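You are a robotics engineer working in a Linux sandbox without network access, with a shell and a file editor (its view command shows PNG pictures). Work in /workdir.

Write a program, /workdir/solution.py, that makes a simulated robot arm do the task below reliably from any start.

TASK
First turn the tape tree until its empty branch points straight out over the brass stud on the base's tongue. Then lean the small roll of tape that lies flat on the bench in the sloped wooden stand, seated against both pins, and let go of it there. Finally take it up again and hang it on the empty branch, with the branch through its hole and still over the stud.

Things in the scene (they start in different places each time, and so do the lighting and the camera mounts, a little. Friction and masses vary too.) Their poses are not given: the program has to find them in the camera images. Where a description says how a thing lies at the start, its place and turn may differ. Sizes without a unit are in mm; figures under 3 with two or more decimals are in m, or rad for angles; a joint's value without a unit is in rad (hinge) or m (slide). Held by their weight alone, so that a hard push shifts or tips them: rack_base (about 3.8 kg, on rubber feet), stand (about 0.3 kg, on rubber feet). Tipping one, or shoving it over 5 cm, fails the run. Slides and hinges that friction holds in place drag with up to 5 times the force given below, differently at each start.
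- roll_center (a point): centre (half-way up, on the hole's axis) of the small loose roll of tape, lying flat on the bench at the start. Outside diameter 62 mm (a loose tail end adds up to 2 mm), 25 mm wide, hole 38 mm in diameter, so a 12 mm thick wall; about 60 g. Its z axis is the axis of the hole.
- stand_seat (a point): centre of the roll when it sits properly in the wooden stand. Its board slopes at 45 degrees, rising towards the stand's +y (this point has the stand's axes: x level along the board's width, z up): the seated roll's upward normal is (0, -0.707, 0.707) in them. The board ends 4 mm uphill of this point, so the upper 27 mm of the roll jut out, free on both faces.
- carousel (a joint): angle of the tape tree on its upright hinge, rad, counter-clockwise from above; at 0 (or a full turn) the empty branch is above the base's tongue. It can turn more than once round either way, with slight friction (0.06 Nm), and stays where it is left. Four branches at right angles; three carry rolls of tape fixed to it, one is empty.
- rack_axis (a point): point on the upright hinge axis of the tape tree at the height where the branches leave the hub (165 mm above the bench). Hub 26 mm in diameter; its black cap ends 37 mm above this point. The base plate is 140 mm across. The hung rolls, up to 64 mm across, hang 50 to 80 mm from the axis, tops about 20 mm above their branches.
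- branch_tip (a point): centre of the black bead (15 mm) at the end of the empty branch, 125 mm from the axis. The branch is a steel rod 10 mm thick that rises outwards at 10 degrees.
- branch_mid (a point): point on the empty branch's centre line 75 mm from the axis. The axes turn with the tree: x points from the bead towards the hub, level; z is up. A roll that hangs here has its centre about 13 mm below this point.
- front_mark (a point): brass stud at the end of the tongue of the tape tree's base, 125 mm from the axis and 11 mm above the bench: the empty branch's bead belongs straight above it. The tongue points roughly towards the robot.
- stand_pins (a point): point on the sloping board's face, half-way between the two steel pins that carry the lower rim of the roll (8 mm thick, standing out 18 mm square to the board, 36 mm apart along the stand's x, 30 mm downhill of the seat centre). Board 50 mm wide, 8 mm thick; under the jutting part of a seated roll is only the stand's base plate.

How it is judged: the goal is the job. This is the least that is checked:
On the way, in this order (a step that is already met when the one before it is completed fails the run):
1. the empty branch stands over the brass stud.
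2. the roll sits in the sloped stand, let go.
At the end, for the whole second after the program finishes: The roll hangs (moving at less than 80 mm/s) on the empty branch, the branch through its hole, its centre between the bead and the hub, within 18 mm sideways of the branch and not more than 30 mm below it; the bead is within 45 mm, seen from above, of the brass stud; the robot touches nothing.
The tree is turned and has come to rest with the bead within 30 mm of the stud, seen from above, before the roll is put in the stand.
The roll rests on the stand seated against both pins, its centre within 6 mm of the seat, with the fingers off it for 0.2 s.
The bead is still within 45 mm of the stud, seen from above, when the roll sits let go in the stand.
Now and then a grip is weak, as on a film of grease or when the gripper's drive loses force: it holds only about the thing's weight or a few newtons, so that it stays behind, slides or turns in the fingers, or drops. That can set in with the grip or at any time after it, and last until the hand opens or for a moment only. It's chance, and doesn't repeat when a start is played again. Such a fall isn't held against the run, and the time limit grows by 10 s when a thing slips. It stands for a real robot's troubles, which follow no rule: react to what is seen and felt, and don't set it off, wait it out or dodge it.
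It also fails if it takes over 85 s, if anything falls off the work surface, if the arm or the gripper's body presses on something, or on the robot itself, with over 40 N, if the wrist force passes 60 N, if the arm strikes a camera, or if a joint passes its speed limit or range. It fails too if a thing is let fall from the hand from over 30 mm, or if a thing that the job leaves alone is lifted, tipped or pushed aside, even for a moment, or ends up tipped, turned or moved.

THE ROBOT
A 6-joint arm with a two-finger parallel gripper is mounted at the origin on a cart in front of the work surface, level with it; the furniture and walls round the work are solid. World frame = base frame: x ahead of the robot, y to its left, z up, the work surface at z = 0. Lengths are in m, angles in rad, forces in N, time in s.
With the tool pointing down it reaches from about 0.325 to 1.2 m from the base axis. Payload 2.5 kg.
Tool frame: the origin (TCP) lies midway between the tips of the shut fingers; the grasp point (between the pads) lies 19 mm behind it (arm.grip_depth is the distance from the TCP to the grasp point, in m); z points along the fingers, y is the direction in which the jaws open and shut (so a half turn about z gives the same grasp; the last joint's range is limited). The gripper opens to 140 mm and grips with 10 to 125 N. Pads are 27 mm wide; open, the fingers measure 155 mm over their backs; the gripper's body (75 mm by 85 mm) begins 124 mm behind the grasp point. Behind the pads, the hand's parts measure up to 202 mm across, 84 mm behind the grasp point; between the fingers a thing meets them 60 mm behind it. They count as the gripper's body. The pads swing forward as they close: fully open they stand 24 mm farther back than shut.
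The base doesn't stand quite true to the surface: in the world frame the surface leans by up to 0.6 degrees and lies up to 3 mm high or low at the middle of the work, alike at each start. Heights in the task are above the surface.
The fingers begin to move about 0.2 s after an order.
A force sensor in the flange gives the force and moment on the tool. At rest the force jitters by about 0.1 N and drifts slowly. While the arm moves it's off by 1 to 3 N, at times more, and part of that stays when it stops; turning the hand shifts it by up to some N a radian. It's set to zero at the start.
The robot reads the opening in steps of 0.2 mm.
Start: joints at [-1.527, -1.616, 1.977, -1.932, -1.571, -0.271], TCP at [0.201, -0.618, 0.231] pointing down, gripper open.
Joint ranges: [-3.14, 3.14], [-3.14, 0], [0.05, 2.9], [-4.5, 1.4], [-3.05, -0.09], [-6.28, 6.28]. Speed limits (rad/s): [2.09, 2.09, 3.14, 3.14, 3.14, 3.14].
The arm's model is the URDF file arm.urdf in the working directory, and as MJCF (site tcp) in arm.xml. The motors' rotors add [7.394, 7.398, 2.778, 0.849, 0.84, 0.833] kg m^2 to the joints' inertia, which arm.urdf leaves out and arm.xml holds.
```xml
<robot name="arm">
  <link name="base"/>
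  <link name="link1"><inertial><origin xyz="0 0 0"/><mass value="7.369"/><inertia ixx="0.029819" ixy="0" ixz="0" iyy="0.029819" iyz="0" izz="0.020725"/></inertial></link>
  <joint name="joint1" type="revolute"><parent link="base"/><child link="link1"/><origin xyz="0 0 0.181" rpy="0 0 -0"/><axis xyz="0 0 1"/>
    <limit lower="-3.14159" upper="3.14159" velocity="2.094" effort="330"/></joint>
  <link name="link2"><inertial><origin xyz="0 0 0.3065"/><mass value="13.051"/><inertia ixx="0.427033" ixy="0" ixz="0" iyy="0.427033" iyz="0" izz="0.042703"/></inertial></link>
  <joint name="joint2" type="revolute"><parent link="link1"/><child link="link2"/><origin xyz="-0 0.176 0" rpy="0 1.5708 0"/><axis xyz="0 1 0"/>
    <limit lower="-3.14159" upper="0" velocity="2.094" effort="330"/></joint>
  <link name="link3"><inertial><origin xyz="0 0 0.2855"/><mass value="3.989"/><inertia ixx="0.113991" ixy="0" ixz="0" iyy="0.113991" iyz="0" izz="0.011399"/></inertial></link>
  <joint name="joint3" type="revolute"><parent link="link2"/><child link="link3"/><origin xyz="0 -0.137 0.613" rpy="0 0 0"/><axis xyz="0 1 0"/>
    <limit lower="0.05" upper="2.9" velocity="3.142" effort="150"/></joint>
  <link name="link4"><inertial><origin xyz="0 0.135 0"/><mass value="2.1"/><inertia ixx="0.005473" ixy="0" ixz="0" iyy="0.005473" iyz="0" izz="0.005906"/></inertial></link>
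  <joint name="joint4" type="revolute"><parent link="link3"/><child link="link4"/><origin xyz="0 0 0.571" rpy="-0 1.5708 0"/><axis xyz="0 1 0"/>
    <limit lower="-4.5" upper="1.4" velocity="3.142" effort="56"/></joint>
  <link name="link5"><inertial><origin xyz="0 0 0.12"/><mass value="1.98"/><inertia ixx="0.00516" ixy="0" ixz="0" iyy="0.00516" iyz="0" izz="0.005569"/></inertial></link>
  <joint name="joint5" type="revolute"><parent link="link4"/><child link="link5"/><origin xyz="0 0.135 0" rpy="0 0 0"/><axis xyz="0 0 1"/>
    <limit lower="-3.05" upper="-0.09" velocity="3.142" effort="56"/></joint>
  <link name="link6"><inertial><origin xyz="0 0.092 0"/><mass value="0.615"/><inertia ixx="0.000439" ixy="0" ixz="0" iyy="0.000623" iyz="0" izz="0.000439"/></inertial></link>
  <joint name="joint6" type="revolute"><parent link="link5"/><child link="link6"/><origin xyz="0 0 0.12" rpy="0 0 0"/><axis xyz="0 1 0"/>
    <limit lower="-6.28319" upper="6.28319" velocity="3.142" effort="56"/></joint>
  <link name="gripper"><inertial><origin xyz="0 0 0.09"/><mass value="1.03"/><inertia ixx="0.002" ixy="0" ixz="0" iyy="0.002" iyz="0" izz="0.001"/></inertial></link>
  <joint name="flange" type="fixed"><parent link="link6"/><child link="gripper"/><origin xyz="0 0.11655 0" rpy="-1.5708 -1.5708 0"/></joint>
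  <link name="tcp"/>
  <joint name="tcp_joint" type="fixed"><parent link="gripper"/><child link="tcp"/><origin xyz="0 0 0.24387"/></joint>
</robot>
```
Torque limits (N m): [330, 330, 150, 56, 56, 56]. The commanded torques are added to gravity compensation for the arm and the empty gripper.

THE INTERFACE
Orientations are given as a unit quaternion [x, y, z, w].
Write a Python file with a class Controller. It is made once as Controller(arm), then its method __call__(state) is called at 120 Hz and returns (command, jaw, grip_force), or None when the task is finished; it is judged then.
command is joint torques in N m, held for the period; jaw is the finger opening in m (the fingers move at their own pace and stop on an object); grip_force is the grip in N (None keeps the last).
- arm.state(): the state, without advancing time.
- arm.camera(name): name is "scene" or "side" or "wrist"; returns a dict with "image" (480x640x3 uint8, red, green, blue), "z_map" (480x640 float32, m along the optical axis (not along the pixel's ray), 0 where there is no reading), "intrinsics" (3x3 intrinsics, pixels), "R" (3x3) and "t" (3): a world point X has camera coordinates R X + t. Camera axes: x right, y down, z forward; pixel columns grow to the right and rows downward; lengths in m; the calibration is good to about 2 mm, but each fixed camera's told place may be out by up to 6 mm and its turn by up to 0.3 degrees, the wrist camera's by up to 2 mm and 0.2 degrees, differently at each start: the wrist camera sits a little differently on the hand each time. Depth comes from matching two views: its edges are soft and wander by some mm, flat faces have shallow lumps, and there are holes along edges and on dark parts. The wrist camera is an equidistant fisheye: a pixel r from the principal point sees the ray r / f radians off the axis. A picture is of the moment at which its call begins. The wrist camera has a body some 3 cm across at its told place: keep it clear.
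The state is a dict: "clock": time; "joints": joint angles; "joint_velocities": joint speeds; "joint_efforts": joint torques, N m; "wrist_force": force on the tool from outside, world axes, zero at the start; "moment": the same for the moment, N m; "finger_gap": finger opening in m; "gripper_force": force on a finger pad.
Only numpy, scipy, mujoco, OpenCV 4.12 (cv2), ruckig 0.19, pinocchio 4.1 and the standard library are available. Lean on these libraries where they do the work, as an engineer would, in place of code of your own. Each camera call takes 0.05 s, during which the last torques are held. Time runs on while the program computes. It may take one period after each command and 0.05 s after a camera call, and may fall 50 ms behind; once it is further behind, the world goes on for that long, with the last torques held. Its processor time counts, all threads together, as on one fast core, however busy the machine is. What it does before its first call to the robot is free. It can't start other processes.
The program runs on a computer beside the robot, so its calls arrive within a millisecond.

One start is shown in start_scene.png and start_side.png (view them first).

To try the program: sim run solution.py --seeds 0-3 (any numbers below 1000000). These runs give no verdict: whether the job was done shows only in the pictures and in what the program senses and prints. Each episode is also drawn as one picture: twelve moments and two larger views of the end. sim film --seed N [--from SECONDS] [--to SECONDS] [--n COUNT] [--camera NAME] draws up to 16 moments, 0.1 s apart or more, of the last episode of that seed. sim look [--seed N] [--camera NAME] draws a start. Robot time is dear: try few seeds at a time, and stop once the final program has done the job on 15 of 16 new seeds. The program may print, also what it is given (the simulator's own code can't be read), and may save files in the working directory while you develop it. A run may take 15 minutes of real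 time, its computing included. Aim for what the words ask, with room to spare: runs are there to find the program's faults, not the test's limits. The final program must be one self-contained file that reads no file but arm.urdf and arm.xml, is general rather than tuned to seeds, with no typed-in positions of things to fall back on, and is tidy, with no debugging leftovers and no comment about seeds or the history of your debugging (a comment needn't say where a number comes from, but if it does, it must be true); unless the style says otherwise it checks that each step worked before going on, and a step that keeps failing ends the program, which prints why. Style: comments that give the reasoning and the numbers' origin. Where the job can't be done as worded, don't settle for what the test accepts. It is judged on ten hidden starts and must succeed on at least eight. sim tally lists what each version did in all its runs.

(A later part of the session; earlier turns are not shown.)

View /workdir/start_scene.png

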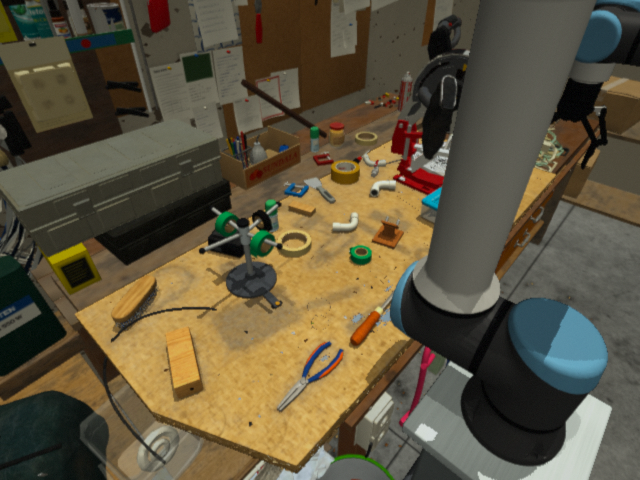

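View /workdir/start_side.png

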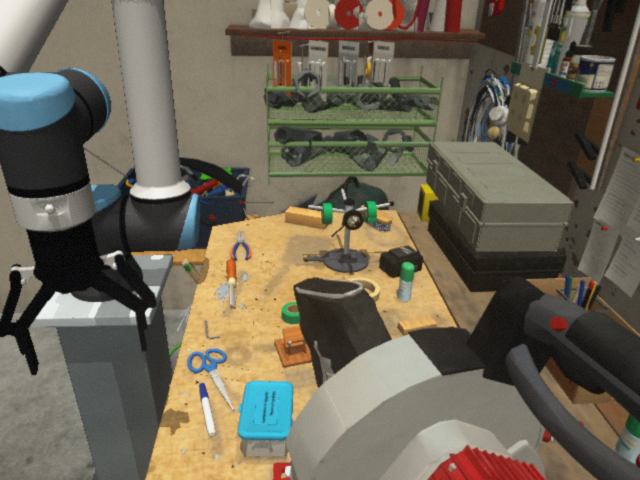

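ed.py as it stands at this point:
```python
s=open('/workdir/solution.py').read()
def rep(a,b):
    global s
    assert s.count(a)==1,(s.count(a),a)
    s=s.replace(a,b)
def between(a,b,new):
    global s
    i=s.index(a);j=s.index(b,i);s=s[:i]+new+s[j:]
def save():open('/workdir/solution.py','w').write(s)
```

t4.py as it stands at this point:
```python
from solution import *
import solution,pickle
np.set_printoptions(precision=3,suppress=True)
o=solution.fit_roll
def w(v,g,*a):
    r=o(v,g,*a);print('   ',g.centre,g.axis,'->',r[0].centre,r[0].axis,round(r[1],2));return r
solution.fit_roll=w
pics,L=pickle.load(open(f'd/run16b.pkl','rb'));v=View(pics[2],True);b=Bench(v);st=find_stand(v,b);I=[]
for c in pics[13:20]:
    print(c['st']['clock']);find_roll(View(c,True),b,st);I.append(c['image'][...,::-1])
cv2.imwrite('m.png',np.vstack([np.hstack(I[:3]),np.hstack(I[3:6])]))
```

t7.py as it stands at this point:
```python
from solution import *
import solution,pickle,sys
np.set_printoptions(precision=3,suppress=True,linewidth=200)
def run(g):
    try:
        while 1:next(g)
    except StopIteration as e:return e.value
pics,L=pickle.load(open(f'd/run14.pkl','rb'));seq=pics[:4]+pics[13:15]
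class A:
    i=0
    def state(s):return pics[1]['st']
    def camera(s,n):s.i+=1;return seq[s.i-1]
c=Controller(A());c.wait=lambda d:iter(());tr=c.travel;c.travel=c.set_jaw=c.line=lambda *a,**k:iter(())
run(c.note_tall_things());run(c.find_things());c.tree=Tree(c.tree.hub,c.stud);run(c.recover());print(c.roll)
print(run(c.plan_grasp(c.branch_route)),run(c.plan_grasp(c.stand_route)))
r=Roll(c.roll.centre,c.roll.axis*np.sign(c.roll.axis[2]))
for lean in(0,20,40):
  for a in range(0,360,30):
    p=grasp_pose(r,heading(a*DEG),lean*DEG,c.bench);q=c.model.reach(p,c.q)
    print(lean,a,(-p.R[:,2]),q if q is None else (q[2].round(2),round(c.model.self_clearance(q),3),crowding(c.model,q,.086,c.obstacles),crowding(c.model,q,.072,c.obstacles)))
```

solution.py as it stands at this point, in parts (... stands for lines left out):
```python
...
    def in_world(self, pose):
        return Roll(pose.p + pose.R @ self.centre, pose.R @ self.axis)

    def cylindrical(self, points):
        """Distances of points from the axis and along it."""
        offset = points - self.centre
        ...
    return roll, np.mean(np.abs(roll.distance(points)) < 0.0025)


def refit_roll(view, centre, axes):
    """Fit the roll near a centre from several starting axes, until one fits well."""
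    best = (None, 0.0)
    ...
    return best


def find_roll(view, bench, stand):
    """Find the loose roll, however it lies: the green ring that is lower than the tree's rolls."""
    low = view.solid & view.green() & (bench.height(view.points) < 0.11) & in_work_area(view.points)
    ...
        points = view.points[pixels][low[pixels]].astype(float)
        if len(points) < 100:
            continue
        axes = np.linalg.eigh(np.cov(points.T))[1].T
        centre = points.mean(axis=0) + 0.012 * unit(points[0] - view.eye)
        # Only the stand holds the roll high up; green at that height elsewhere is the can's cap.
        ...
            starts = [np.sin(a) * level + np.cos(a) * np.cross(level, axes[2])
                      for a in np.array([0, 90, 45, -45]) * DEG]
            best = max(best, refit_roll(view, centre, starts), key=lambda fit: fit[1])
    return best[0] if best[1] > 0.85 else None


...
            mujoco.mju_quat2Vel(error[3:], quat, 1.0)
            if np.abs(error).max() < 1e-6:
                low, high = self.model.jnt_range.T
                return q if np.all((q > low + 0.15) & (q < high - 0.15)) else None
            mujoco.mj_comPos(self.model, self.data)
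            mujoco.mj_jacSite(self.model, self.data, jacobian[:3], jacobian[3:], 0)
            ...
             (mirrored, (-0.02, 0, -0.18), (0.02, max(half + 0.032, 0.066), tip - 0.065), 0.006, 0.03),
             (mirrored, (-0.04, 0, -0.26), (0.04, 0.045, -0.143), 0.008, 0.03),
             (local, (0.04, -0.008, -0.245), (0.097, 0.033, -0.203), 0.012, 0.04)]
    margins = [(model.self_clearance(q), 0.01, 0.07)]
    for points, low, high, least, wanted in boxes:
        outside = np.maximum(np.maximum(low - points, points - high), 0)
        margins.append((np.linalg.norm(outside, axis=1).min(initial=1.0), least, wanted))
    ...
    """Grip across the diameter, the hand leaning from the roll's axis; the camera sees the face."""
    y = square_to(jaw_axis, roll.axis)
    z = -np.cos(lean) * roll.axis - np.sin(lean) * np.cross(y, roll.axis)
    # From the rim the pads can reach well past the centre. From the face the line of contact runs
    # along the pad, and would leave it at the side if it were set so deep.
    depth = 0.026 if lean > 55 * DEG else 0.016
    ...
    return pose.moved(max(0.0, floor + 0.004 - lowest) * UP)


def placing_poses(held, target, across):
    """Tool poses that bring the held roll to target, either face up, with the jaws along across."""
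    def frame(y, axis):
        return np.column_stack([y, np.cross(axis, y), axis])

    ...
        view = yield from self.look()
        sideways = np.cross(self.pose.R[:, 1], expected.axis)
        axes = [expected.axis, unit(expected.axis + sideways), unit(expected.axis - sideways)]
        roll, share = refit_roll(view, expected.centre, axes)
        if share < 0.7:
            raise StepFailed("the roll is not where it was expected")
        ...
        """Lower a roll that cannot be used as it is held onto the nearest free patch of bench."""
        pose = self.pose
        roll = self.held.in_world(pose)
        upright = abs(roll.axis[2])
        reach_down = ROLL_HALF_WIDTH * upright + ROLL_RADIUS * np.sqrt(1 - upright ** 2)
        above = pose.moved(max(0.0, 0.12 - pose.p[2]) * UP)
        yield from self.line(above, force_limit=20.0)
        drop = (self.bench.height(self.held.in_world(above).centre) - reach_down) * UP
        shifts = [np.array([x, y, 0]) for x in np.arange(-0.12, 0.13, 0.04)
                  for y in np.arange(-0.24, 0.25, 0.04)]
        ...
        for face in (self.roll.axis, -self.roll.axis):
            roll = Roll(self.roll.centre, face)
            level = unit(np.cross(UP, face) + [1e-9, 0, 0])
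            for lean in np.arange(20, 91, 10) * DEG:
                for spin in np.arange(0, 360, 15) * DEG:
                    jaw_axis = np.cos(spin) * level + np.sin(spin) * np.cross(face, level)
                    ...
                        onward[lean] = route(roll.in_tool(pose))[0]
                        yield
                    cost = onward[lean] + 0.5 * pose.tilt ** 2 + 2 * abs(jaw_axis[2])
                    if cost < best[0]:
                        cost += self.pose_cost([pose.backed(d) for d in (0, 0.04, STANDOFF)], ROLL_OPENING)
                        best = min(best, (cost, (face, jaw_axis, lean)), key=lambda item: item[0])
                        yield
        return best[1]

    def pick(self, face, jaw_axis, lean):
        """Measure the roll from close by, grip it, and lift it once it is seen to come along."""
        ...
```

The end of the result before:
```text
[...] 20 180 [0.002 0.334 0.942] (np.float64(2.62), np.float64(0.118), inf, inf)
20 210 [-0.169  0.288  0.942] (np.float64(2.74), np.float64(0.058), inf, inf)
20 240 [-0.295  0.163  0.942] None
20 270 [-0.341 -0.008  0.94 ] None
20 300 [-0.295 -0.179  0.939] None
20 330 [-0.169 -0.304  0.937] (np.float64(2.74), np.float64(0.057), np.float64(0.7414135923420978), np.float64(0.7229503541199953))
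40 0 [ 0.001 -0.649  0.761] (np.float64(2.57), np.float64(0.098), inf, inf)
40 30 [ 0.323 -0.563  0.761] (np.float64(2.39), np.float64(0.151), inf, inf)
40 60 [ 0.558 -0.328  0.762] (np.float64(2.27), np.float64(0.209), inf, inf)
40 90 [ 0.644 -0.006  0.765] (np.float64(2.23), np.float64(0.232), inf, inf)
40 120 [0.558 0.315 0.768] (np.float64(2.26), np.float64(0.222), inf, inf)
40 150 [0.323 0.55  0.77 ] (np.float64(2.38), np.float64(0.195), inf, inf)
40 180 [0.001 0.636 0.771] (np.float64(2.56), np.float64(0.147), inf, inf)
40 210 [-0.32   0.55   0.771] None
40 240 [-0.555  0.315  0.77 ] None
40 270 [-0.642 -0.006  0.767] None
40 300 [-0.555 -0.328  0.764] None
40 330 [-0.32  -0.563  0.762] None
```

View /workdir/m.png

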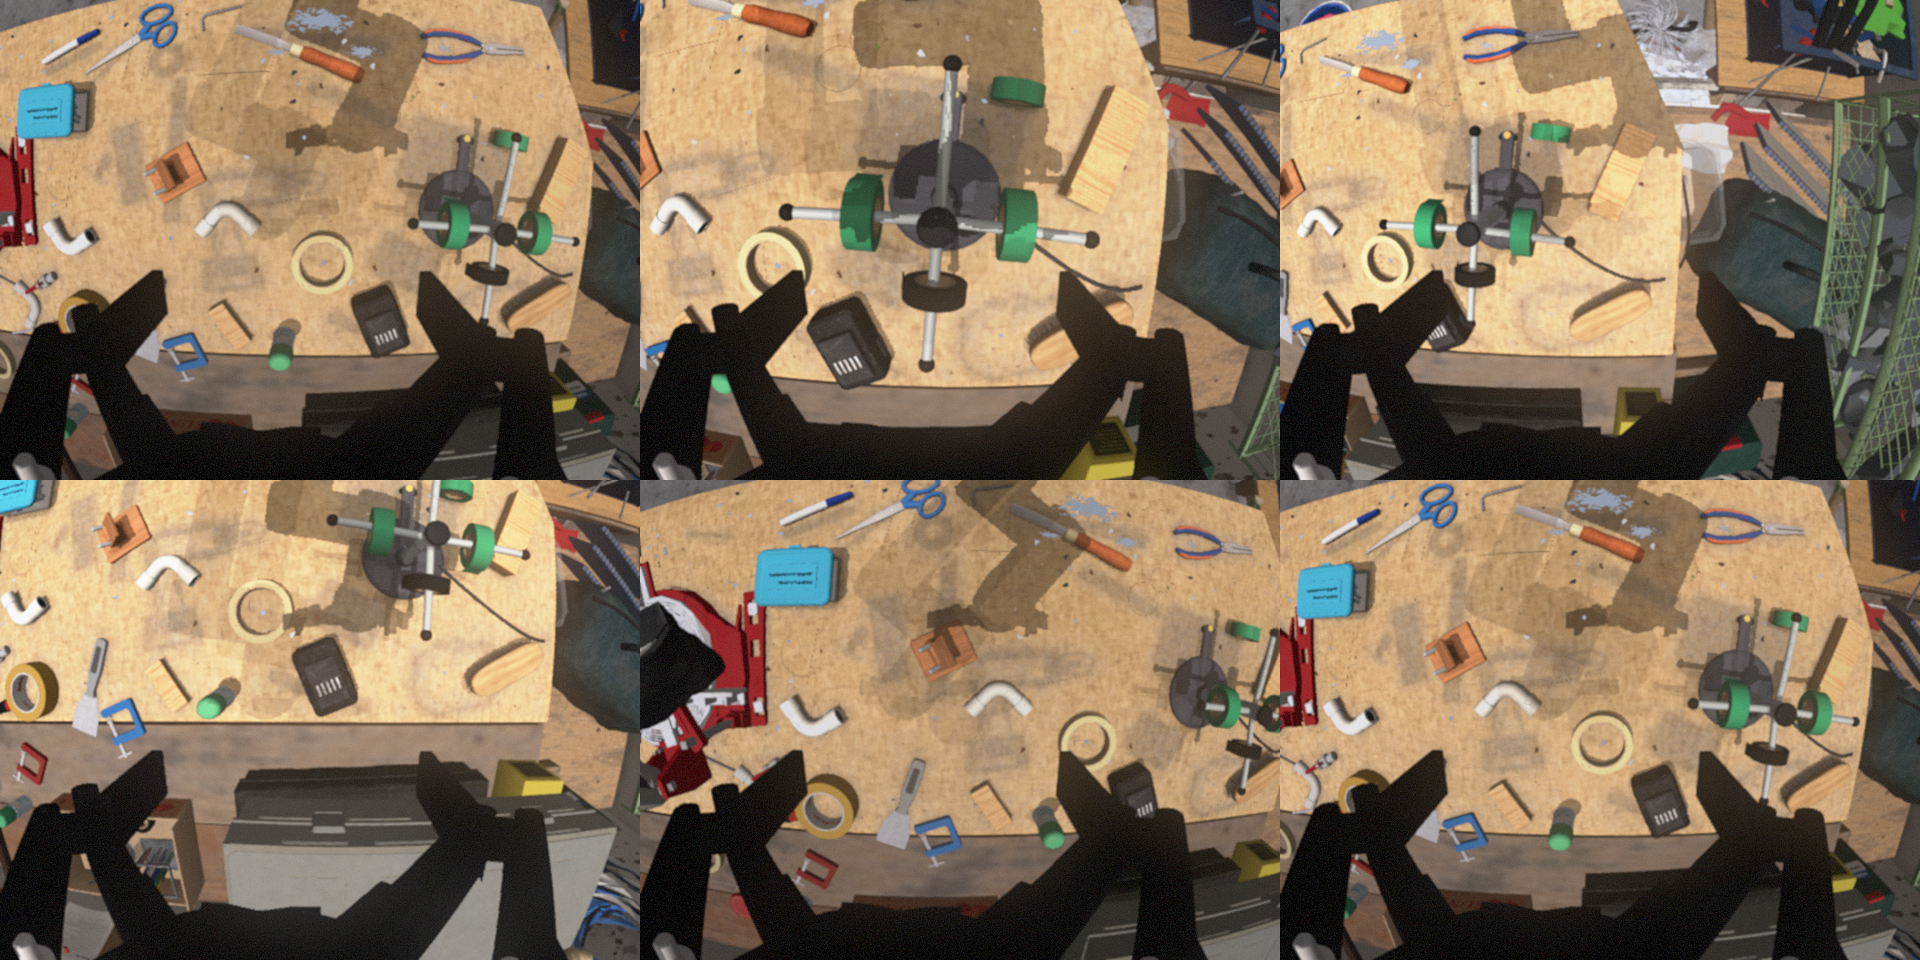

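```bash
cd /workdir; python3 - <<'E'
from ed import *
between("def refit_roll(","def find_roll(",'''def best_roll_fit(view, guesses):
    """Fit the roll from one guess after another, until one fits well."""
    best = (None, 0.0)
    for guess in guesses:
        best = max(best, fit_roll(view, guess), key=lambda fit: fit[1])
        if best[1] > 0.9:
            break
    return best


''')
between("        axes = np.linalg.eigh(np.cov(points.T))[1].T","    return best[0] if",'''        middle, longest = points.mean(axis=0), np.linalg.eigh(np.cov(points.T))[1][:, 2]
        # Only the stand holds the roll high up; green at that height elsewhere is the can's cap.
        supported = bench.height(middle) < 0.072 or np.linalg.norm(middle - stand.seat.centre) < 0.05
        if supported and 0.040 < np.ptp(points @ longest) < 0.080:
            # The blob's longest extent is a diameter, so the axis is square to it. The centre lies
            # half a width behind a visible face, and pi/4 of the radius behind a visible rim.
            ray, level, guesses = unit(middle - view.eye), unit(np.cross(longest, UP)), []
            for angle in np.array([0, 90, 45, -45]) * DEG:
                axis = np.sin(angle) * level + np.cos(angle) * np.cross(level, longest)
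                behind = np.interp(abs(axis @ ray), [0, 1], [ROLL_RADIUS * np.pi / 4, ROLL_HALF_WIDTH])
                guesses.append(Roll(middle + behind * ray, axis))
            best = max(best, best_roll_fit(view, guesses), key=lambda fit: fit[1])
''')
rep("refit_roll(view, expected.centre, axes)","best_roll_fit(view, [Roll(expected.centre, axis) for axis in axes])")
rep("(q > low + 0.15) & (q < high - 0.15)","(q > low + 0.05) & (q < high - 0.05)")
rep("    margins = [(model.self_clearance(q), 0.01, 0.07)]\n",'''    # Near the robot the elbow's range, in rad, runs out as well as the room.
    margins = [(model.self_clearance(q), 0.01, 0.07), (model.model.jnt_range[2, 1] - q[2], 0.1, 0.25)]
''')
between("    # From the rim the pads can","    corners =",'''    # From the rim the pads can reach well past the centre. On a flat roll the line of contact runs
    # along the pad, and would leave it at the side if it were set so deep.
    depth = 0.026 if lean > 45 * DEG and abs(roll.axis[2]) < 0.9 else 0.016
    pose = Pose(roll.centre + depth * z, np.column_stack([np.cross(y, z), y, z]))
    # Rise until the pads' corners are 4 mm, twice the camera's mounting error, above the bench or
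    # above whatever the roll has landed on.
    floor = max(0.0, bench.height(roll.centre) - roll.half_height)
''')
rep('''    def cylindrical(''','''    @property
    def half_height(self):
        return ROLL_HALF_WIDTH * abs(self.axis[2]) + ROLL_RADIUS * np.hypot(*self.axis[:2])

    def cylindrical(''')
rep('''        upright = abs(roll.axis[2])
        reach_down = ROLL_HALF_WIDTH * upright + ROLL_RADIUS * np.sqrt(1 - upright ** 2)
''','')
rep("- reach_down) * UP","- roll.half_height) * UP")
rep('''

def placing_poses''','''

def pad_overlap(held):
    """The share of the roll's width that lies against the pads."""
    line = held.centre + np.linspace(-1, 1, 25)[:, None] * ROLL_HALF_WIDTH * held.axis
    return np.mean((np.abs(line[:, 0]) < PAD_HALF_WIDTH) & (line[:, 2] < -pad_setback(2 * ROLL_RADIUS)))


def placing_poses''')
between("            for lean in np.arange(20, 91","                    if cost < best[0]",'''            # A negative lean puts the camera on the side that the hand leans towards.
            for lean in np.r_[20:91:10, 10:-31:-10] * DEG:
                for spin in np.arange(0, 360, 15) * DEG:
                    jaw_axis = np.cos(spin) * level + np.sin(spin) * np.cross(face, level)
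                    back = np.cos(lean) * face + np.sin(lean) * np.cross(jaw_axis, face)
                    if abs(jaw_axis[2]) > 0.35 or back[2] < np.cos(MAX_TILT):
                        continue
                    pose = grasp_pose(roll, jaw_axis, lean, self.bench)
                    held = roll.in_tool(pose)
                    if lean not in onward:
                        onward[lean] = route(held)[0]
                        yield
                    cost = (onward[lean] + 0.5 * pose.tilt ** 2 + 2 * abs(jaw_axis[2])
                            + 2 * (1 - pad_overlap(held)) ** 2 + (0.3 if lean < 0 else 0.0))
''')
rep('''key=lambda item: item[0])
                        yield
        return best[1]''','''key=lambda item: item[0])
                        yield
                yield
        return best[1]''')
save()
E
sed -i 's/refit_roll/best_roll_fit/' t4.py; python3 t4.py | cut -c1-130; python3 t7.py | head -2; python3 t5.py; sed -n 560,1230p solution.py
```

```text
33.0667
34.3583
    [0.519 0.262 0.045] [-0.024 -0.152  0.988] -> [0.525 0.266 0.045] [-0.994  0.11   0.01 ] 0.71
    [0.518 0.264 0.035] [-0.988  0.156  0.   ] -> [0.52  0.265 0.031] [-0.991  0.135  0.008] 0.87
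    [0.519 0.263 0.04 ] [-0.715  0.003  0.699] -> [0.521 0.255 0.039] [-0.971  0.209  0.114] 0.76
    [0.519 0.263 0.043] [ 0.682 -0.218  0.699] -> [0.526 0.266 0.045] [ 0.992 -0.126  0.026] 0.74
35.5
    [0.521 0.266 0.045] [0.016 0.097 0.995] -> [0.501 0.269 0.048] [-0.04   0.536  0.843] 0.68
    [0.52  0.265 0.034] [-0.987  0.161  0.   ] -> [0.518 0.265 0.031] [-0.985  0.166 -0.04 ] 0.9
36.9
    [0.52  0.265 0.046] [-0.023 -0.172  0.985] -> [0.525 0.266 0.044] [-0.974 -0.128  0.186] 0.69
    [0.518 0.267 0.04 ] [ 0.991 -0.135  0.   ] -> [0.518 0.268 0.045] [ 0.97  -0.182 -0.163] 0.74
    [0.52  0.265 0.046] [ 0.684 -0.217  0.696] -> [0.518 0.268 0.045] [ 0.97  -0.181 -0.163] 0.74
    [0.518 0.267 0.04 ] [-0.717 -0.026  0.696] -> [0.508 0.266 0.04 ] [-0.513 -0.307  0.802] 0.79
38.35
    [0.519 0.257 0.045] [-0.104 -0.61   0.785] -> [0.5   0.258 0.043] [-0.205 -0.427  0.881] 0.68
    [0.518 0.263 0.037] [-0.986  0.167  0.   ] -> [0.521 0.265 0.032] [-0.985  0.053 -0.161] 0.93
40.05
41.3417
    [0.52  0.262 0.045] [-0.027 -0.161  0.987] -> [0.515 0.271 0.042] [-0.854 -0.179  0.489] 0.62
    [0.518 0.264 0.035] [-0.986  0.166  0.   ] -> [0.52  0.265 0.031] [-0.991  0.134  0.016] 0.86
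    [0.519 0.263 0.04 ] [-0.716  0.004  0.698] -> [0.521 0.255 0.039] [-0.973  0.196  0.119] 0.75
    [0.519 0.263 0.043] [ 0.678 -0.231  0.698] -> [0.526 0.266 0.045] [ 0.992 -0.123  0.026] 0.72
Roll(centre=array([0.387, 0.042, 0.012]), axis=array([ 0.002, -0.008,  1.   ]))
None (array([ 0.002, -0.008,  1.   ]), array([-0.656,  0.754,  0.007]), np.float64(0.0))
0 [0.58 0.11] -15 z0.13 x0.53 cr0.00/0.00 z0.13 x0.53 cr0.00/0.00 lean20 n91,9 | z0.15 x0.53 cr0.00/0.00 z0.17 x0.42 cr0.00/0.00 lean60 n49,15 |
1 [0.57 0.2 ] 15 z0.13 x0.53 cr0.00/0.00 z0.11 x0.53 cr0.00/0.00 lean30 n65,13 | z0.15 x0.53 cr0.00/0.00 z0.17 x0.40 cr0.00/0.00 lean60 n53,7 |
2 [0.6  0.23] -14 z0.13 x0.48 cr0.00/0.00 z0.10 x0.50 cr0.05/0.00 lean10 n72,7 | z0.14 x0.49 cr0.00/0.00 z0.17 x0.43 cr0.04/0.00 lean60 n47,23 |
3 [0.56 0.19] 3 z0.13 x0.42 cr0.00/0.00 z0.10 x0.42 cr0.01/0.00 lean10 n70,6 | z0.14 x0.53 cr0.00/0.00 z0.19 x0.39 cr0.00/0.00 lean60 n50,20 |
4 [0.63 0.18] -14 z0.13 x0.47 cr0.00/0.00 z0.12 x0.47 cr0.00/0.00 lean20 n87,11 | z0.15 x0.46 cr0.00/0.00 z0.17 x0.46 cr0.00/0.00 lean60 n47,19 |
5 [0.63 0.17] -7 z0.13 x0.42 cr0.00/0.00 z0.12 x0.42 cr0.00/0.00 lean10 n67,15 | z0.14 x0.43 cr0.00/0.00 z0.17 x0.45 cr0.01/0.00 lean60 n52,6 |
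6 [0.6  0.08] -5 z0.14 x0.47 cr0.00/0.00 z0.10 x0.49 cr0.10/0.00 lean10 n75,7 | z0.14 x0.64 cr0.00/0.00 z0.19 x0.43 cr0.00/0.00 lean60 n47,19 |
7 [0.6  0.18] -9 z0.13 x0.41 cr0.00/0.00 z0.11 x0.41 cr0.00/0.00 lean20 n48,7 | z0.15 x0.41 cr0.00/0.00 z0.17 x0.41 cr0.00/0.00 lean60 n51,7 |
8 [0.56 0.24] 9 z0.13 x0.44 cr0.00/0.00 z0.10 x0.43 cr0.09/0.00 lean20 n59,6 | z0.15 x0.54 cr0.00/0.00 z0.17 x0.39 cr0.17/0.00 lean60 n51,7 |
9 [0.57 0.17] 9 z0.13 x0.51 cr0.00/0.00 z0.13 x0.51 cr0.00/0.00 lean10 n58,11 | z0.14 x0.60 cr0.09/0.00 z0.18 x0.40 cr0.09/0.00 lean60 n51,8 |
10 [0.56 0.18] -12 z0.13 x0.44 cr0.00/0.00 z0.10 x0.43 cr0.04/0.00 lean20 n59,5 | z0.14 x0.46 cr0.38/0.00 z0.17 x0.39 cr0.02/0.00 lean60 n47,23 |
11 [0.56 0.13] -17 z0.13 x0.47 cr0.00/0.00 z0.10 x0.47 cr0.10/0.00 lean20 n48,6 | z0.15 x0.47 cr0.00/0.00 z0.18 x0.39 cr0.09/0.00 lean60 n53,20 |
12 [0.7  0.16] -11 z0.13 x0.48 cr0.00/0.00 z0.10 x0.49 cr0.11/0.00 lean10 n77,9 | z0.14 x0.46 cr0.00/0.00 z0.17 x0.49 cr0.00/0.00 lean60 n55,22 |
13 [0.67 0.23] -8 z0.13 x0.49 cr0.00/0.00 z0.11 x0.49 cr0.00/0.00 lean30 n80,17 | z0.15 x0.49 cr0.00/0.00 z0.17 x0.50 cr0.00/0.00 lean60 n50,24 |
    def self_clearance(self, q):
        """Room between hand or wrist and the base or upper arm, as capsules of 100 mm radius."""
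        pose = self.pose(q)
        hand = pose.p + np.array([[0, y, z] for y in (-0.05, 0.05) for z in (-0.04, -0.15)]) @ pose.R.T
        spheres = np.vstack([hand, self.wrist_spheres(q)[:5]])
        upper_arm = self.data.body("link2")
        distances = []
        for start, span in ((np.zeros(3), 0.181 * UP), (upper_arm.xpos, 0.613 * upper_arm.xmat[2::3])):
            along = np.clip((spheres - start) @ span / (span @ span), 0, 1)
            distances.append(np.linalg.norm(spheres - start - along[:, None] * span, axis=1).min())
        return min(distances) - 0.1 - 0.065

    def torques(self, q, velocity, acceleration):
        self.data.qpos[:], self.data.qvel[:], self.data.qacc[:] = q, velocity, acceleration
        self.model.opt.disableflags = mujoco.mjtDisableBit.mjDSBL_CONSTRAINT
        mujoco.mj_inverse(self.model, self.data)
        return self.data.qfrc_inverse.copy()


def crowding(model, q, gap, obstacles, held=None):
    """Cost of the arm's nearness to obstacle points: 0 with room to spare, inf if too near."""
    pose = model.pose(q)
    local = pose.local(obstacles)
    local = local[np.abs(local - [0, 0, -0.11]).max(axis=1) < 0.19]
    mirrored = np.c_[local[:, 0], np.abs(local[:, 1]), local[:, 2]]
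    tip, half = -pad_setback(gap), gap / 2
    # Boxes in tool axes, from the description and the wrist camera's view of the hand, each with
    # the least and the comfortable clearance: pads (with their swing onto the roll), finger
    # links, body, camera.
    boxes = [(mirrored, (-0.0135, 0.028, tip - 0.07), (0.0135, half + 0.009, tip + 0.004), 0.002, 0.015),
             (mirrored, (-0.02, 0, -0.18), (0.02, max(half + 0.032, 0.066), tip - 0.065), 0.006, 0.03),
             (mirrored, (-0.04, 0, -0.26), (0.04, 0.045, -0.143), 0.008, 0.03),
             (local, (0.04, -0.008, -0.245), (0.097, 0.033, -0.203), 0.012, 0.04)]
    # Near the robot the elbow's range, in rad, runs out as well as the room.
    margins = [(model.self_clearance(q), 0.01, 0.07), (model.model.jnt_range[2, 1] - q[2], 0.1, 0.25)]
    for points, low, high, least, wanted in boxes:
        outside = np.maximum(np.maximum(low - points, points - high), 0)
        margins.append((np.linalg.norm(outside, axis=1).min(initial=1.0), least, wanted))
    tall = obstacles[obstacles[:, 2] > 0.1]
    spheres = np.linalg.norm(tall - model.wrist_spheres(q)[:, None], axis=2) - 0.065
    margins.append((spheres.min(initial=1.0), 0.01, 0.05))
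    if held is not None:
        margins.append((held.distance(local).min(initial=1.0), 0.005, 0.02))
    if any(distance < least for distance, least, _ in margins):
        return np.inf
    return sum(max(0.0, 1 - distance / wanted) ** 2 for distance, _, wanted in margins)


def grasp_pose(roll, jaw_axis, lean, bench):
    """Grip across the diameter, the hand leaning from the roll's axis; the camera sees the face."""
    y = square_to(jaw_axis, roll.axis)
    z = -np.cos(lean) * roll.axis - np.sin(lean) * np.cross(y, roll.axis)
    # From the rim the pads can reach well past the centre. On a flat roll the line of contact runs
    # along the pad, and would leave it at the side if it were set so deep.
    depth = 0.026 if lean > 45 * DEG and abs(roll.axis[2]) < 0.9 else 0.016
    pose = Pose(roll.centre + depth * z, np.column_stack([np.cross(y, z), y, z]))
    # Rise until the pads' corners are 4 mm, twice the camera's mounting error, above the bench or
    # above whatever the roll has landed on.
    floor = max(0.0, bench.height(roll.centre) - roll.half_height)
    corners = np.array([[a * PAD_HALF_WIDTH, b * ROLL_OPENING / 2, -pad_setback(2 * ROLL_RADIUS)]
                        for a in (-1, 1) for b in (-1, 1)])
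    lowest = bench.height(pose.p + corners @ pose.R.T).min()
    return pose.moved(max(0.0, floor + 0.004 - lowest) * UP)


def pad_overlap(held):
    """The share of the roll's width that lies against the pads."""
    line = held.centre + np.linspace(-1, 1, 25)[:, None] * ROLL_HALF_WIDTH * held.axis
    return np.mean((np.abs(line[:, 0]) < PAD_HALF_WIDTH) & (line[:, 2] < -pad_setback(2 * ROLL_RADIUS)))


def placing_poses(held, target, across):
    """Tool poses that bring the held roll to target, either face up, with the jaws along across."""
    def frame(y, axis):
        return np.column_stack([y, np.cross(axis, y), axis])

    for face in (held.axis, -held.axis):
        for y in (across, -across):
            R = frame(y, target.axis) @ frame(square_to(np.array([0, 1.0, 0]), face), face).T
            pose = Pose(target.centre - R @ held.centre, R)
            if pose.tilt < MAX_TILT:
                yield pose


class Controller:
    BANDWIDTH = 30.0  # rad/s of the joint servo, a twenty-fifth of the control rate
    JOINT_SPEEDS = 0.7 * np.array([2.09, 2.09, 3.14, 3.14, 3.14, 3.14])
    JOINT_ACCELERATIONS = np.array([3.0, 3.0, 4.0, 6.0, 6.0, 8.0])
    TORQUE_LIMITS = 0.6 * np.array([330, 330, 150, 56, 56, 56])  # the rest is left for gravity
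    # Detours for free moves, low ones first since the roll may drop: (up, towards the robot, back
    # along the fingers) at the end of the move, and the share of that which applies at its start.
    BOWS = ((0, 0, 0, 0), (0.06, 0, 0, 1), (0, 0.08, 0, 0), (0, 0.14, 0, 0), (0.06, 0.14, 0, 0.2),
            (0.14, 0.08, 0, 0.3), (0.14, 0, 0, 1), (0.1, 0.1, 0, 1), (0.25, 0, 0, 1),
            (0.1, 0, 0.15, 1), (0.35, 0.05, 0, 1))

    def __init__(self, arm):
        self.arm, self.model = arm, Model()
        self.state = arm.state()
        self.q = self.state["joints"].copy()
        self.velocity, self.acceleration, self.integral = np.zeros((3, 6))
        self.coasting = False
        self.jaw = FULLY_OPEN
        self.force, self.pad_force = self.state["wrist_force"].copy(), 0.0  # both smoothed
        self.side_error = 0.0  # of the wrist camera along the jaw axis, found at the first grip
        self.bench = self.tree = self.stud = self.stand = self.roll = None
        self.held = None  # the roll in tool axes, while it is in the hand
        self.tall = self.clutter = self.obstacles = np.zeros((0, 3))
        self.steps = self.job()

    def __call__(self, state):
        self.state = state
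        self.force += 0.3 * (state["wrist_force"] - self.force)
        self.pad_force += 0.3 * (state["gripper_force"] - self.pad_force)
        try:
            next(self.steps)
        except StopIteration:
            return None
        except StepFailed as failure:
            self.say(f"giving up: {failure}")
            return None
        return self.servo(state["joints"], state["joint_velocities"]), self.jaw, GRIP_FORCE

    def servo(self, q, velocity):
        """Computed torque with PID feedback; the integral takes up friction and the roll's weight."""
        w, error = self.BANDWIDTH, self.q - q
        if self.coasting:
            return self.model.torques(q, np.zeros(6), self.integral)
        self.integral = np.clip(self.integral + 5 * w * w * error / 120, -1.5, 1.5)
        feedback = w * w * error + 1.8 * w * (self.velocity - velocity) + self.integral
        torques = self.model.torques(q, velocity, self.acceleration + feedback)
        return np.clip(torques, -self.TORQUE_LIMITS, self.TORQUE_LIMITS)

    def say(self, text):
        print(f"{self.state['clock']:5.1f} s  {text}")

    @property
    def pose(self):
        return self.model.pose(self.q)

    def holding(self):
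        """Judged by the pads' force, since a weak drive leaves the gap wide with the roll gone."""
        return self.held is not None and self.pad_force > 0.3

    # ----- Motion

    def wait(self, duration):
        end = self.state["clock"] + duration
        while self.state["clock"] < end:
            yield

    def coast(self):
        """Send one command without feedback noise, fit to be held during a picture or a long fit."""
        self.coasting = True
        yield
        self.coasting = False

    def follow(self, path, speed, force_limit):
        """Run a joint path, given over 0..1, with the TCP no faster than speed.

        Stop and return False if the wrist force changes by force_limit; stop and raise if the
        roll leaves the fingers.
        """
        samples = np.linspace(0, 1, 17)
        places = np.array([self.model.pose(q).p for q in path(samples)])
        length = 16 * np.linalg.norm(np.diff(places, axis=0), axis=1).max() + 1e-4
        slope = np.abs(path(samples, 1)).max(axis=0) + 1e-4
        bend = np.abs(path(samples, 2)).max(axis=0) + 1e-4
        plan = ruckig.InputParameter(1)
        plan.current_position, plan.target_position = [0.0], [1.0]
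        plan.max_velocity = [min(speed / length, (self.JOINT_SPEEDS / slope).min(),
                                 np.sqrt(self.JOINT_ACCELERATIONS / bend).min())]
        plan.max_acceleration = [min(1.5 / length, (self.JOINT_ACCELERATIONS / slope).min())]
        plan.max_jerk = [8 * plan.max_acceleration[0]]
        timing = ruckig.Trajectory(1)
        ruckig.Ruckig(1).calculate(plan, timing)
        yield
        start, resting_force = self.state["clock"], self.force.copy()
        touched = lost = False
        while True:
            elapsed = self.state["clock"] - start
            (s,), (rate,), (change,) = timing.at_time(min(elapsed, timing.duration))
            self.q, self.velocity = path(s), path(s, 1) * rate
            self.acceleration = path(s, 2) * rate ** 2 + path(s, 1) * change
            if elapsed >= timing.duration:
                break
            if not (touched or lost):
                touched = np.linalg.norm(self.force - resting_force) > force_limit
                lost = self.held is not None and not self.holding()
                if touched or lost:
                    plan.control_interface = ruckig.ControlInterface.Velocity
                    plan.current_position, plan.current_velocity = [s], [rate]
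                    plan.current_acceleration = [change]
                    plan.max_jerk = [4 * plan.max_jerk[0]]
                    ruckig.Ruckig(1).calculate(plan, timing)
                    start = self.state["clock"]
            yield
        if lost:
            raise StepFailed("the roll slipped out of the fingers")
        return not touched

    def trace(self, poses, speed, force_limit):
        """Pass through tool poses that are evenly spaced after the present one."""
        joints = [self.q]
        for pose in poses:
            joints.append(self.model.solve(pose, joints[-1]))
            if joints[-1] is None:
                raise StepFailed("a move leaves the arm's range")
        path = CubicSpline(np.linspace(0, 1, len(joints)), joints)
        return (yield from self.follow(path, speed, force_limit))

    def line(self, target, speed=0.25, force_limit=10.0):
        start = self.pose
        turn = Rotation.from_matrix(target.R @ start.R.T).as_rotvec()
        poses = [Pose(start.p + s * (target.p - start.p),
                      Rotation.from_rotvec(s * turn).as_matrix() @ start.R)
                 for s in np.linspace(0, 1, 6)[1:]]
        return (yield from self.trace(poses, speed, force_limit))
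< truncated lines 257-411 >
...hings()
        yield from self.attempt("finding the things", self.find_things)
        yield from self.attempt("turning the tree", self.turn_tree)
        yield from self.attempt("seating the roll", self.seat_roll)
        yield from self.attempt("hanging the roll", self.hang_roll)

    def attempt(self, name, step):
        """Run a step until its own check passes, getting free and looking afresh in between."""
        for count in range(ATTEMPTS):
            try:
                if count and self.stud is not None:
                    yield from self.recover()
                yield from step()
                self.say(f"{name}: done")
                return
            except StepFailed as failure:
                reason = failure
                self.say(f"{name}: {reason}")
        raise StepFailed(f"{name} failed {ATTEMPTS} times, the last because {reason}")

    def recover(self):
        """Empty the hand, back away, and find the things again."""
        if self.holding():
            with suppress(StepFailed):
                yield from self.put_in_stand()
        if self.holding():
            yield from self.set_down()
        self.held = None
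        yield from self.set_jaw(ROLL_OPENING)
        if self.pose.p[2] < TALL:
            with suppress(StepFailed):
                yield from self.line(self.pose.backed(0.07), force_limit=20.0)
        wide = yield from self.survey()
        found = find_tree(wide, self.bench)
        quarters = np.round((self.tree.angle - found.angle) / (np.pi / 2))
        self.tree = Tree(found.hub, found.angle + quarters * np.pi / 2)
        self.roll = None
        self.update_obstacles()
        close = yield from self.look_at_tree(np.pi)
        with suppress(StepFailed):  # with the roll already hung, no branch is empty
            self.tree = name_empty_branch(close, self.tree)
        if not roll_on_branch(close, self.tree):
            yield from self.locate_roll([close, wide])
        with suppress(StepFailed):  # the roll may cover the board
            if self.roll is not None and self.roll.misfit(self.stand.seat)[0] > 0.07:
                self.stand = find_stand(wide, self.bench)

    def locate_roll(self, views):
        """Find the loose roll in these views or, failing that, from other posts."""
        shifts = list(SEARCH_SHIFTS)
        while views or shifts:
            view = views.pop(0) if views else (yield from self.survey(shifts.pop(0)))
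            yield from self.coast()
            self.roll = find_roll(view, self.bench, self.stand)
            self.update_obstacles()
            if self.roll is not None:
                return
        raise StepFailed("the roll is nowhere to be seen")

    def set_down(self):
        """Lower a roll that cannot be used as it is held onto the nearest free patch of bench."""
        pose = self.pose
        roll = self.held.in_world(pose)
        above = pose.moved(max(0.0, 0.12 - pose.p[2]) * UP)
        yield from self.line(above, force_limit=20.0)
        drop = (self.bench.height(self.held.in_world(above).centre) - roll.half_height) * UP
        shifts = [np.array([x, y, 0]) for x in np.arange(-0.12, 0.13, 0.04)
                  for y in np.arange(-0.24, 0.25, 0.04)]
        for shift in sorted(shifts, key=np.linalg.norm):
            centre = roll.centre + shift
            over, down = above.moved(shift), above.moved(shift - drop)
            free = np.linalg.norm((self.obstacles - centre)[:, :2], axis=1).min() > 0.065
            yield
            if free and centre[0] > 0.38 and self.pose_cost([over, down], ROLL_OPENING) < 1:
                yield from self.travel(over)
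                yield from self.line(down.moved(0.015 * UP), 0.15)
                yield from self.line(down, 0.03, 3.0)
                return
        raise StepFailed("no free place to set the roll down")

    def find_things(self):
        wide = yield from self.survey()
        self.tree = find_tree(wide, self.bench)
        yield from self.coast()
        self.stand = find_stand(wide, self.bench)
        self.update_obstacles()
        close = yield from self.look_at_tree(np.pi)
        self.tree = name_empty_branch(close, self.tree)
        yield from self.locate_roll([wide, close])
        self.stud = find_stud([wide, close], self.bench, self.tree)

    def bead_error(self):
        return BRANCH_LENGTH * abs(wrap(self.stud - self.tree.angle))

    def turn_tree(self):
        """Cage the empty branch, walk it round to the stud, and check it from above."""
        radius, cage = 0.09, 2 * ROD_RADIUS + 0.003
        turn = wrap(self.stud - self.tree.angle)
        # Friction makes the rod trail against one pad, so the hand goes further by that slack.
        sweep = turn + np.sign(turn) * (cage / 2 - ROD_RADIUS) / radius
        side = 0.0 if self.pose.R[:, 0] @ heading(self.tree.angle) > -0.7 else np.pi

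        def straddle(angle):
            rod = Tree(self.tree.hub, angle).branch_point(radius)
            return Pose.leaning(rod - 0.016 * UP, angle + side)

        self.jaw = 0.045
        yield from self.travel(straddle(self.tree.angle).backed(0.06), spin=sweep)
        if not (yield from self.line(straddle(self.tree.angle), 0.15, 6.0)):
            raise StepFailed("a finger landed on the branch")
        yield from self.set_jaw(cage)
        arc = [straddle(self.tree.angle + s * sweep) for s in np.linspace(0, 1, 17)[1:]]
        if not (yield from self.trace(arc, 0.14, 20.0)):
            raise StepFailed("the tree jammed")
        self.tree = Tree(self.tree.hub, self.stud)
        self.update_obstacles()
        yield from self.wait(0.1)
        yield from self.set_jaw(0.045)
        yield from self.line(self.pose.backed(0.06))
        view = yield from self.look_at_tree(self.stud + side)
        self.tree = name_empty_branch(view, self.tree)
        self.say(f"bead {1000 * self.bead_error():.1f} mm from the stud")
        if self.bead_error() > 0.008:
            raise StepFailed("the bead is not over the stud")

    def stand_route(self, held):
        """Cost and poses (above the seat, seated) for the best way to seat the held roll."""
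        routes = [[pose.moved(0.04 * UP), pose]
                  for pose in placing_poses(held, self.stand.seat, self.stand.axes[:, 0])]
        return self.best_route(routes)

    def branch_route(self, held):
        """Cost and poses (before the bead, threaded) for the best way to hang the held roll."""
        target = Roll(self.tree.branch_point(HANG_RADIUS), self.tree.outward)
        # The start leaves 35 mm between the roll's face and the 15 mm bead, to swing in past it.
        run = BRANCH_LENGTH - HANG_RADIUS + 0.0075 + ROLL_HALF_WIDTH + 0.035
        routes = [[pose.moved(run * self.tree.outward), pose]
                  for pose in placing_poses(held, target, self.tree.across)]
        return self.best_route(routes)

    def best_route(self, routes):
        costs = [(self.pose_cost(poses, ROLL_OPENING) + 0.5 * poses[1].tilt ** 2, poses)
                 for poses in routes]
        return min(costs, key=lambda item: item[0], default=(np.inf, None))

    def plan_grasp(self, route):
        """The (face, jaw axis, lean) with most room both at the roll and at the route's end."""
        best, onward = (np.inf, None), {}
        for face in (self.roll.axis, -self.roll.axis):
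            roll = Roll(self.roll.centre, face)
            level = unit(np.cross(UP, face) + [1e-9, 0, 0])
            # A negative lean puts the camera on the side that the hand leans towards.
            for lean in np.r_[20:91:10, 10:-31:-10] * DEG:
                for spin in np.arange(0, 360, 15) * DEG:
                    jaw_axis = np.cos(spin) * level + np.sin(spin) * np.cross(face, level)
                    back = np.cos(lean) * face + np.sin(lean) * np.cross(jaw_axis, face)
                    if abs(jaw_axis[2]) > 0.35 or back[2] < np.cos(MAX_TILT):
                        continue
                    pose = grasp_pose(roll, jaw_axis, lean, self.bench)
                    held = roll.in_tool(pose)
                    if lean not in onward:
                        onward[lean] = route(held)[0]
                        yield
                    cost = (onward[lean] + 0.5 * pose.tilt ** 2 + 2 * abs(jaw_axis[2])
                            + 2 * (1 - pad_overlap(held)) ** 2 + (0.3 if lean < 0 else 0.0))
                    if cost < best[0]:
                        cost += self.pose_cost([pose.backed(d) for d in (0, 0.04, STANDOFF)], ROLL_OPENING)
                        best = min(best, (cost, (face, jaw_axis, lean)), key=lambda item: item[0])
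                        yield
                yield
        return best[1]

    def pick(self, face, jaw_axis, lean):
        """Measure the roll from close by, grip it, and lift it once it is seen to come along."""
        self.jaw = ROLL_OPENING
        self.roll = Roll(self.roll.centre, face)
        yield from self.travel(grasp_pose(self.roll, jaw_axis, lean, self.bench).backed(STANDOFF))
        for _ in range(3):
            planned = self.roll
            self.roll = yield from self.look_at_roll(planned)
            shift, turn = self.roll.misfit(planned)
            if shift > 0.012 or turn > 15 * DEG:
                raise StepFailed("the roll has moved")
            pose = grasp_pose(self.roll, jaw_axis, lean, self.bench)
            pose = pose.moved(-self.side_error * pose.R[:, 1])
            if (yield from self.grip(pose)):
                yield from self.line(pose.backed(0.07))
                return
            yield from self.release()
        raise StepFailed("the roll keeps staying behind")

    def grip(self, pose):
        """Close on the roll and try the grip with a lift so short that the pads stay on the
        diameter, where they cannot wedge a slipping roll into the stand. Lower it if it slips."""
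        if not (yield from self.line(pose, 0.15, 6.0)):
            raise StepFailed("a finger landed on something beside the roll")
        yield from self.set_jaw(GRIP_OPENING)
        if not GRIP_GAPS[0] < self.state["finger_gap"] < GRIP_GAPS[1]:
            raise StepFailed("the fingers did not close on the roll's diameter")
        self.held = self.roll.in_tool(pose)
        expected, lift = self.held.centre, 0.008
        yield from self.line(pose.backed(lift), 0.05)
        _, turn = yield from self.look_in_hand()
        slid = self.held.centre[2] - expected[2]
        if slid > 0.004 or turn > 15 * DEG:
            self.say(f"weak grip: the roll slid {1000 * slid:.0f} mm and turned {turn / DEG:.0f} deg")
            yield from self.line(pose.backed(np.clip(slid, 0, lift)), 0.02, 3.0)
            return False
        # The fingers centre the roll, so what is seen off centre is the camera's mounting error.
        self.side_error = self.held.centre[1]
        return True

    def bring(self, route):
        """Carry the roll to the start of a route; return its end once the roll sits still in the hand."""
        for _ in range(4):
            cost, poses = route(self.held)
            if cost == np.inf:
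                raise StepFailed("the roll has turned too far in the fingers")
            yield from self.travel(poses[0])
            shift, turn = yield from self.look_in_hand()
            if shift < 0.002 and turn < 5 * DEG:
                return route(self.held)[1] or poses
            self.say(f"the roll slid {1000 * shift:.1f} mm and {turn / DEG:.0f} deg in the fingers")
        raise StepFailed("the roll keeps sliding in the fingers")

    def release(self):
        self.held = None
        yield from self.set_jaw(ROLL_OPENING)
        yield from self.line(self.pose.backed(STANDOFF))

    def seat_roll(self):
        """Take the roll from wherever it lies and leave it seated in the stand."""
        if self.bead_error() > 0.015:
            yield from self.turn_tree()
        if self.roll.misfit(self.stand.seat)[0] > 0.07:
            yield from self.look_at_stand()
        grasp = yield from self.plan_grasp(self.stand_route)
        if grasp is None:
            raise StepFailed("no room to grip the roll")
        yield from self.pick(*grasp)
        yield from self.put_in_stand()

    def put_in_stand(self):
        _, seated = yield from self.bring(self.stand_route)
        # Slide down onto the pins by feel, just clear of the board. Let go there, the roll settles
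        # between the pins before the board's friction can hold it short of them.
        _, uphill, normal = self.stand.axes.T
        clear = seated.moved(0.002 * normal)
        if not (yield from self.line(clear.moved(0.004 * uphill), 0.1, 5.0)):
            raise StepFailed("the roll met the stand too early")
        yield from self.wait(0.2)
        yield from self.line(clear.moved(-0.003 * uphill), 0.008, 1.5)
        self.say(f"stopped {1000 * (self.pose.p - seated.p) @ uphill:.1f} mm uphill of the seat")
        yield from self.release()
        self.roll = yield from self.look_at_roll(self.stand.seat)
        shift, turn = self.roll.misfit(self.stand.seat)
        self.say(f"roll {1000 * shift:.1f} mm and {turn / DEG:.0f} deg from the seat")
        if shift > 0.003 or turn > 10 * DEG:
            raise StepFailed("the roll does not sit against the pins")

    def hang_roll(self):
        """Thread the roll onto the empty branch, unless a slip has left it there, and check it."""
        if self.roll is not None:
            if self.bead_error() > 0.015:
                yield from self.turn_tree()
            grasp = yield from self.plan_grasp(self.branch_route)
            if grasp is None:
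                # A roll that lies flat again needs the stand to change the grip once more.
                yield from self.seat_roll()
                grasp = yield from self.plan_grasp(self.branch_route)
            if grasp is None:
                raise StepFailed("no room to grip the roll in the stand")
            yield from self.pick(*grasp)
            before, threaded = yield from self.bring(self.branch_route)
            if not (yield from self.line(threaded, 0.08, 4.0)):
                yield from self.line(before, 0.08, 20.0)
                raise StepFailed("the roll caught on the branch")
            # Lower by feel until the rod carries the roll, so that it is not dropped.
            yield from self.wait(0.15)
            slack = HOLE_RADIUS - ROD_RADIUS
            yield from self.line(threaded.moved(-(slack + 0.002) * UP), 0.015, 1.5)
            self.say(f"lowered {1000 * (threaded.p[2] - self.pose.p[2]):.1f} mm")
            yield from self.release()
        view = yield from self.look_at_tree(self.stud)
        if not roll_on_branch(view, self.tree):
            raise StepFailed("the roll is not on the branch")
        self.say(f"bead {1000 * self.bead_error():.1f} mm from the stud")
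        if self.bead_error() > 0.03:
            raise StepFailed("the tree has turned away from the stud")
```

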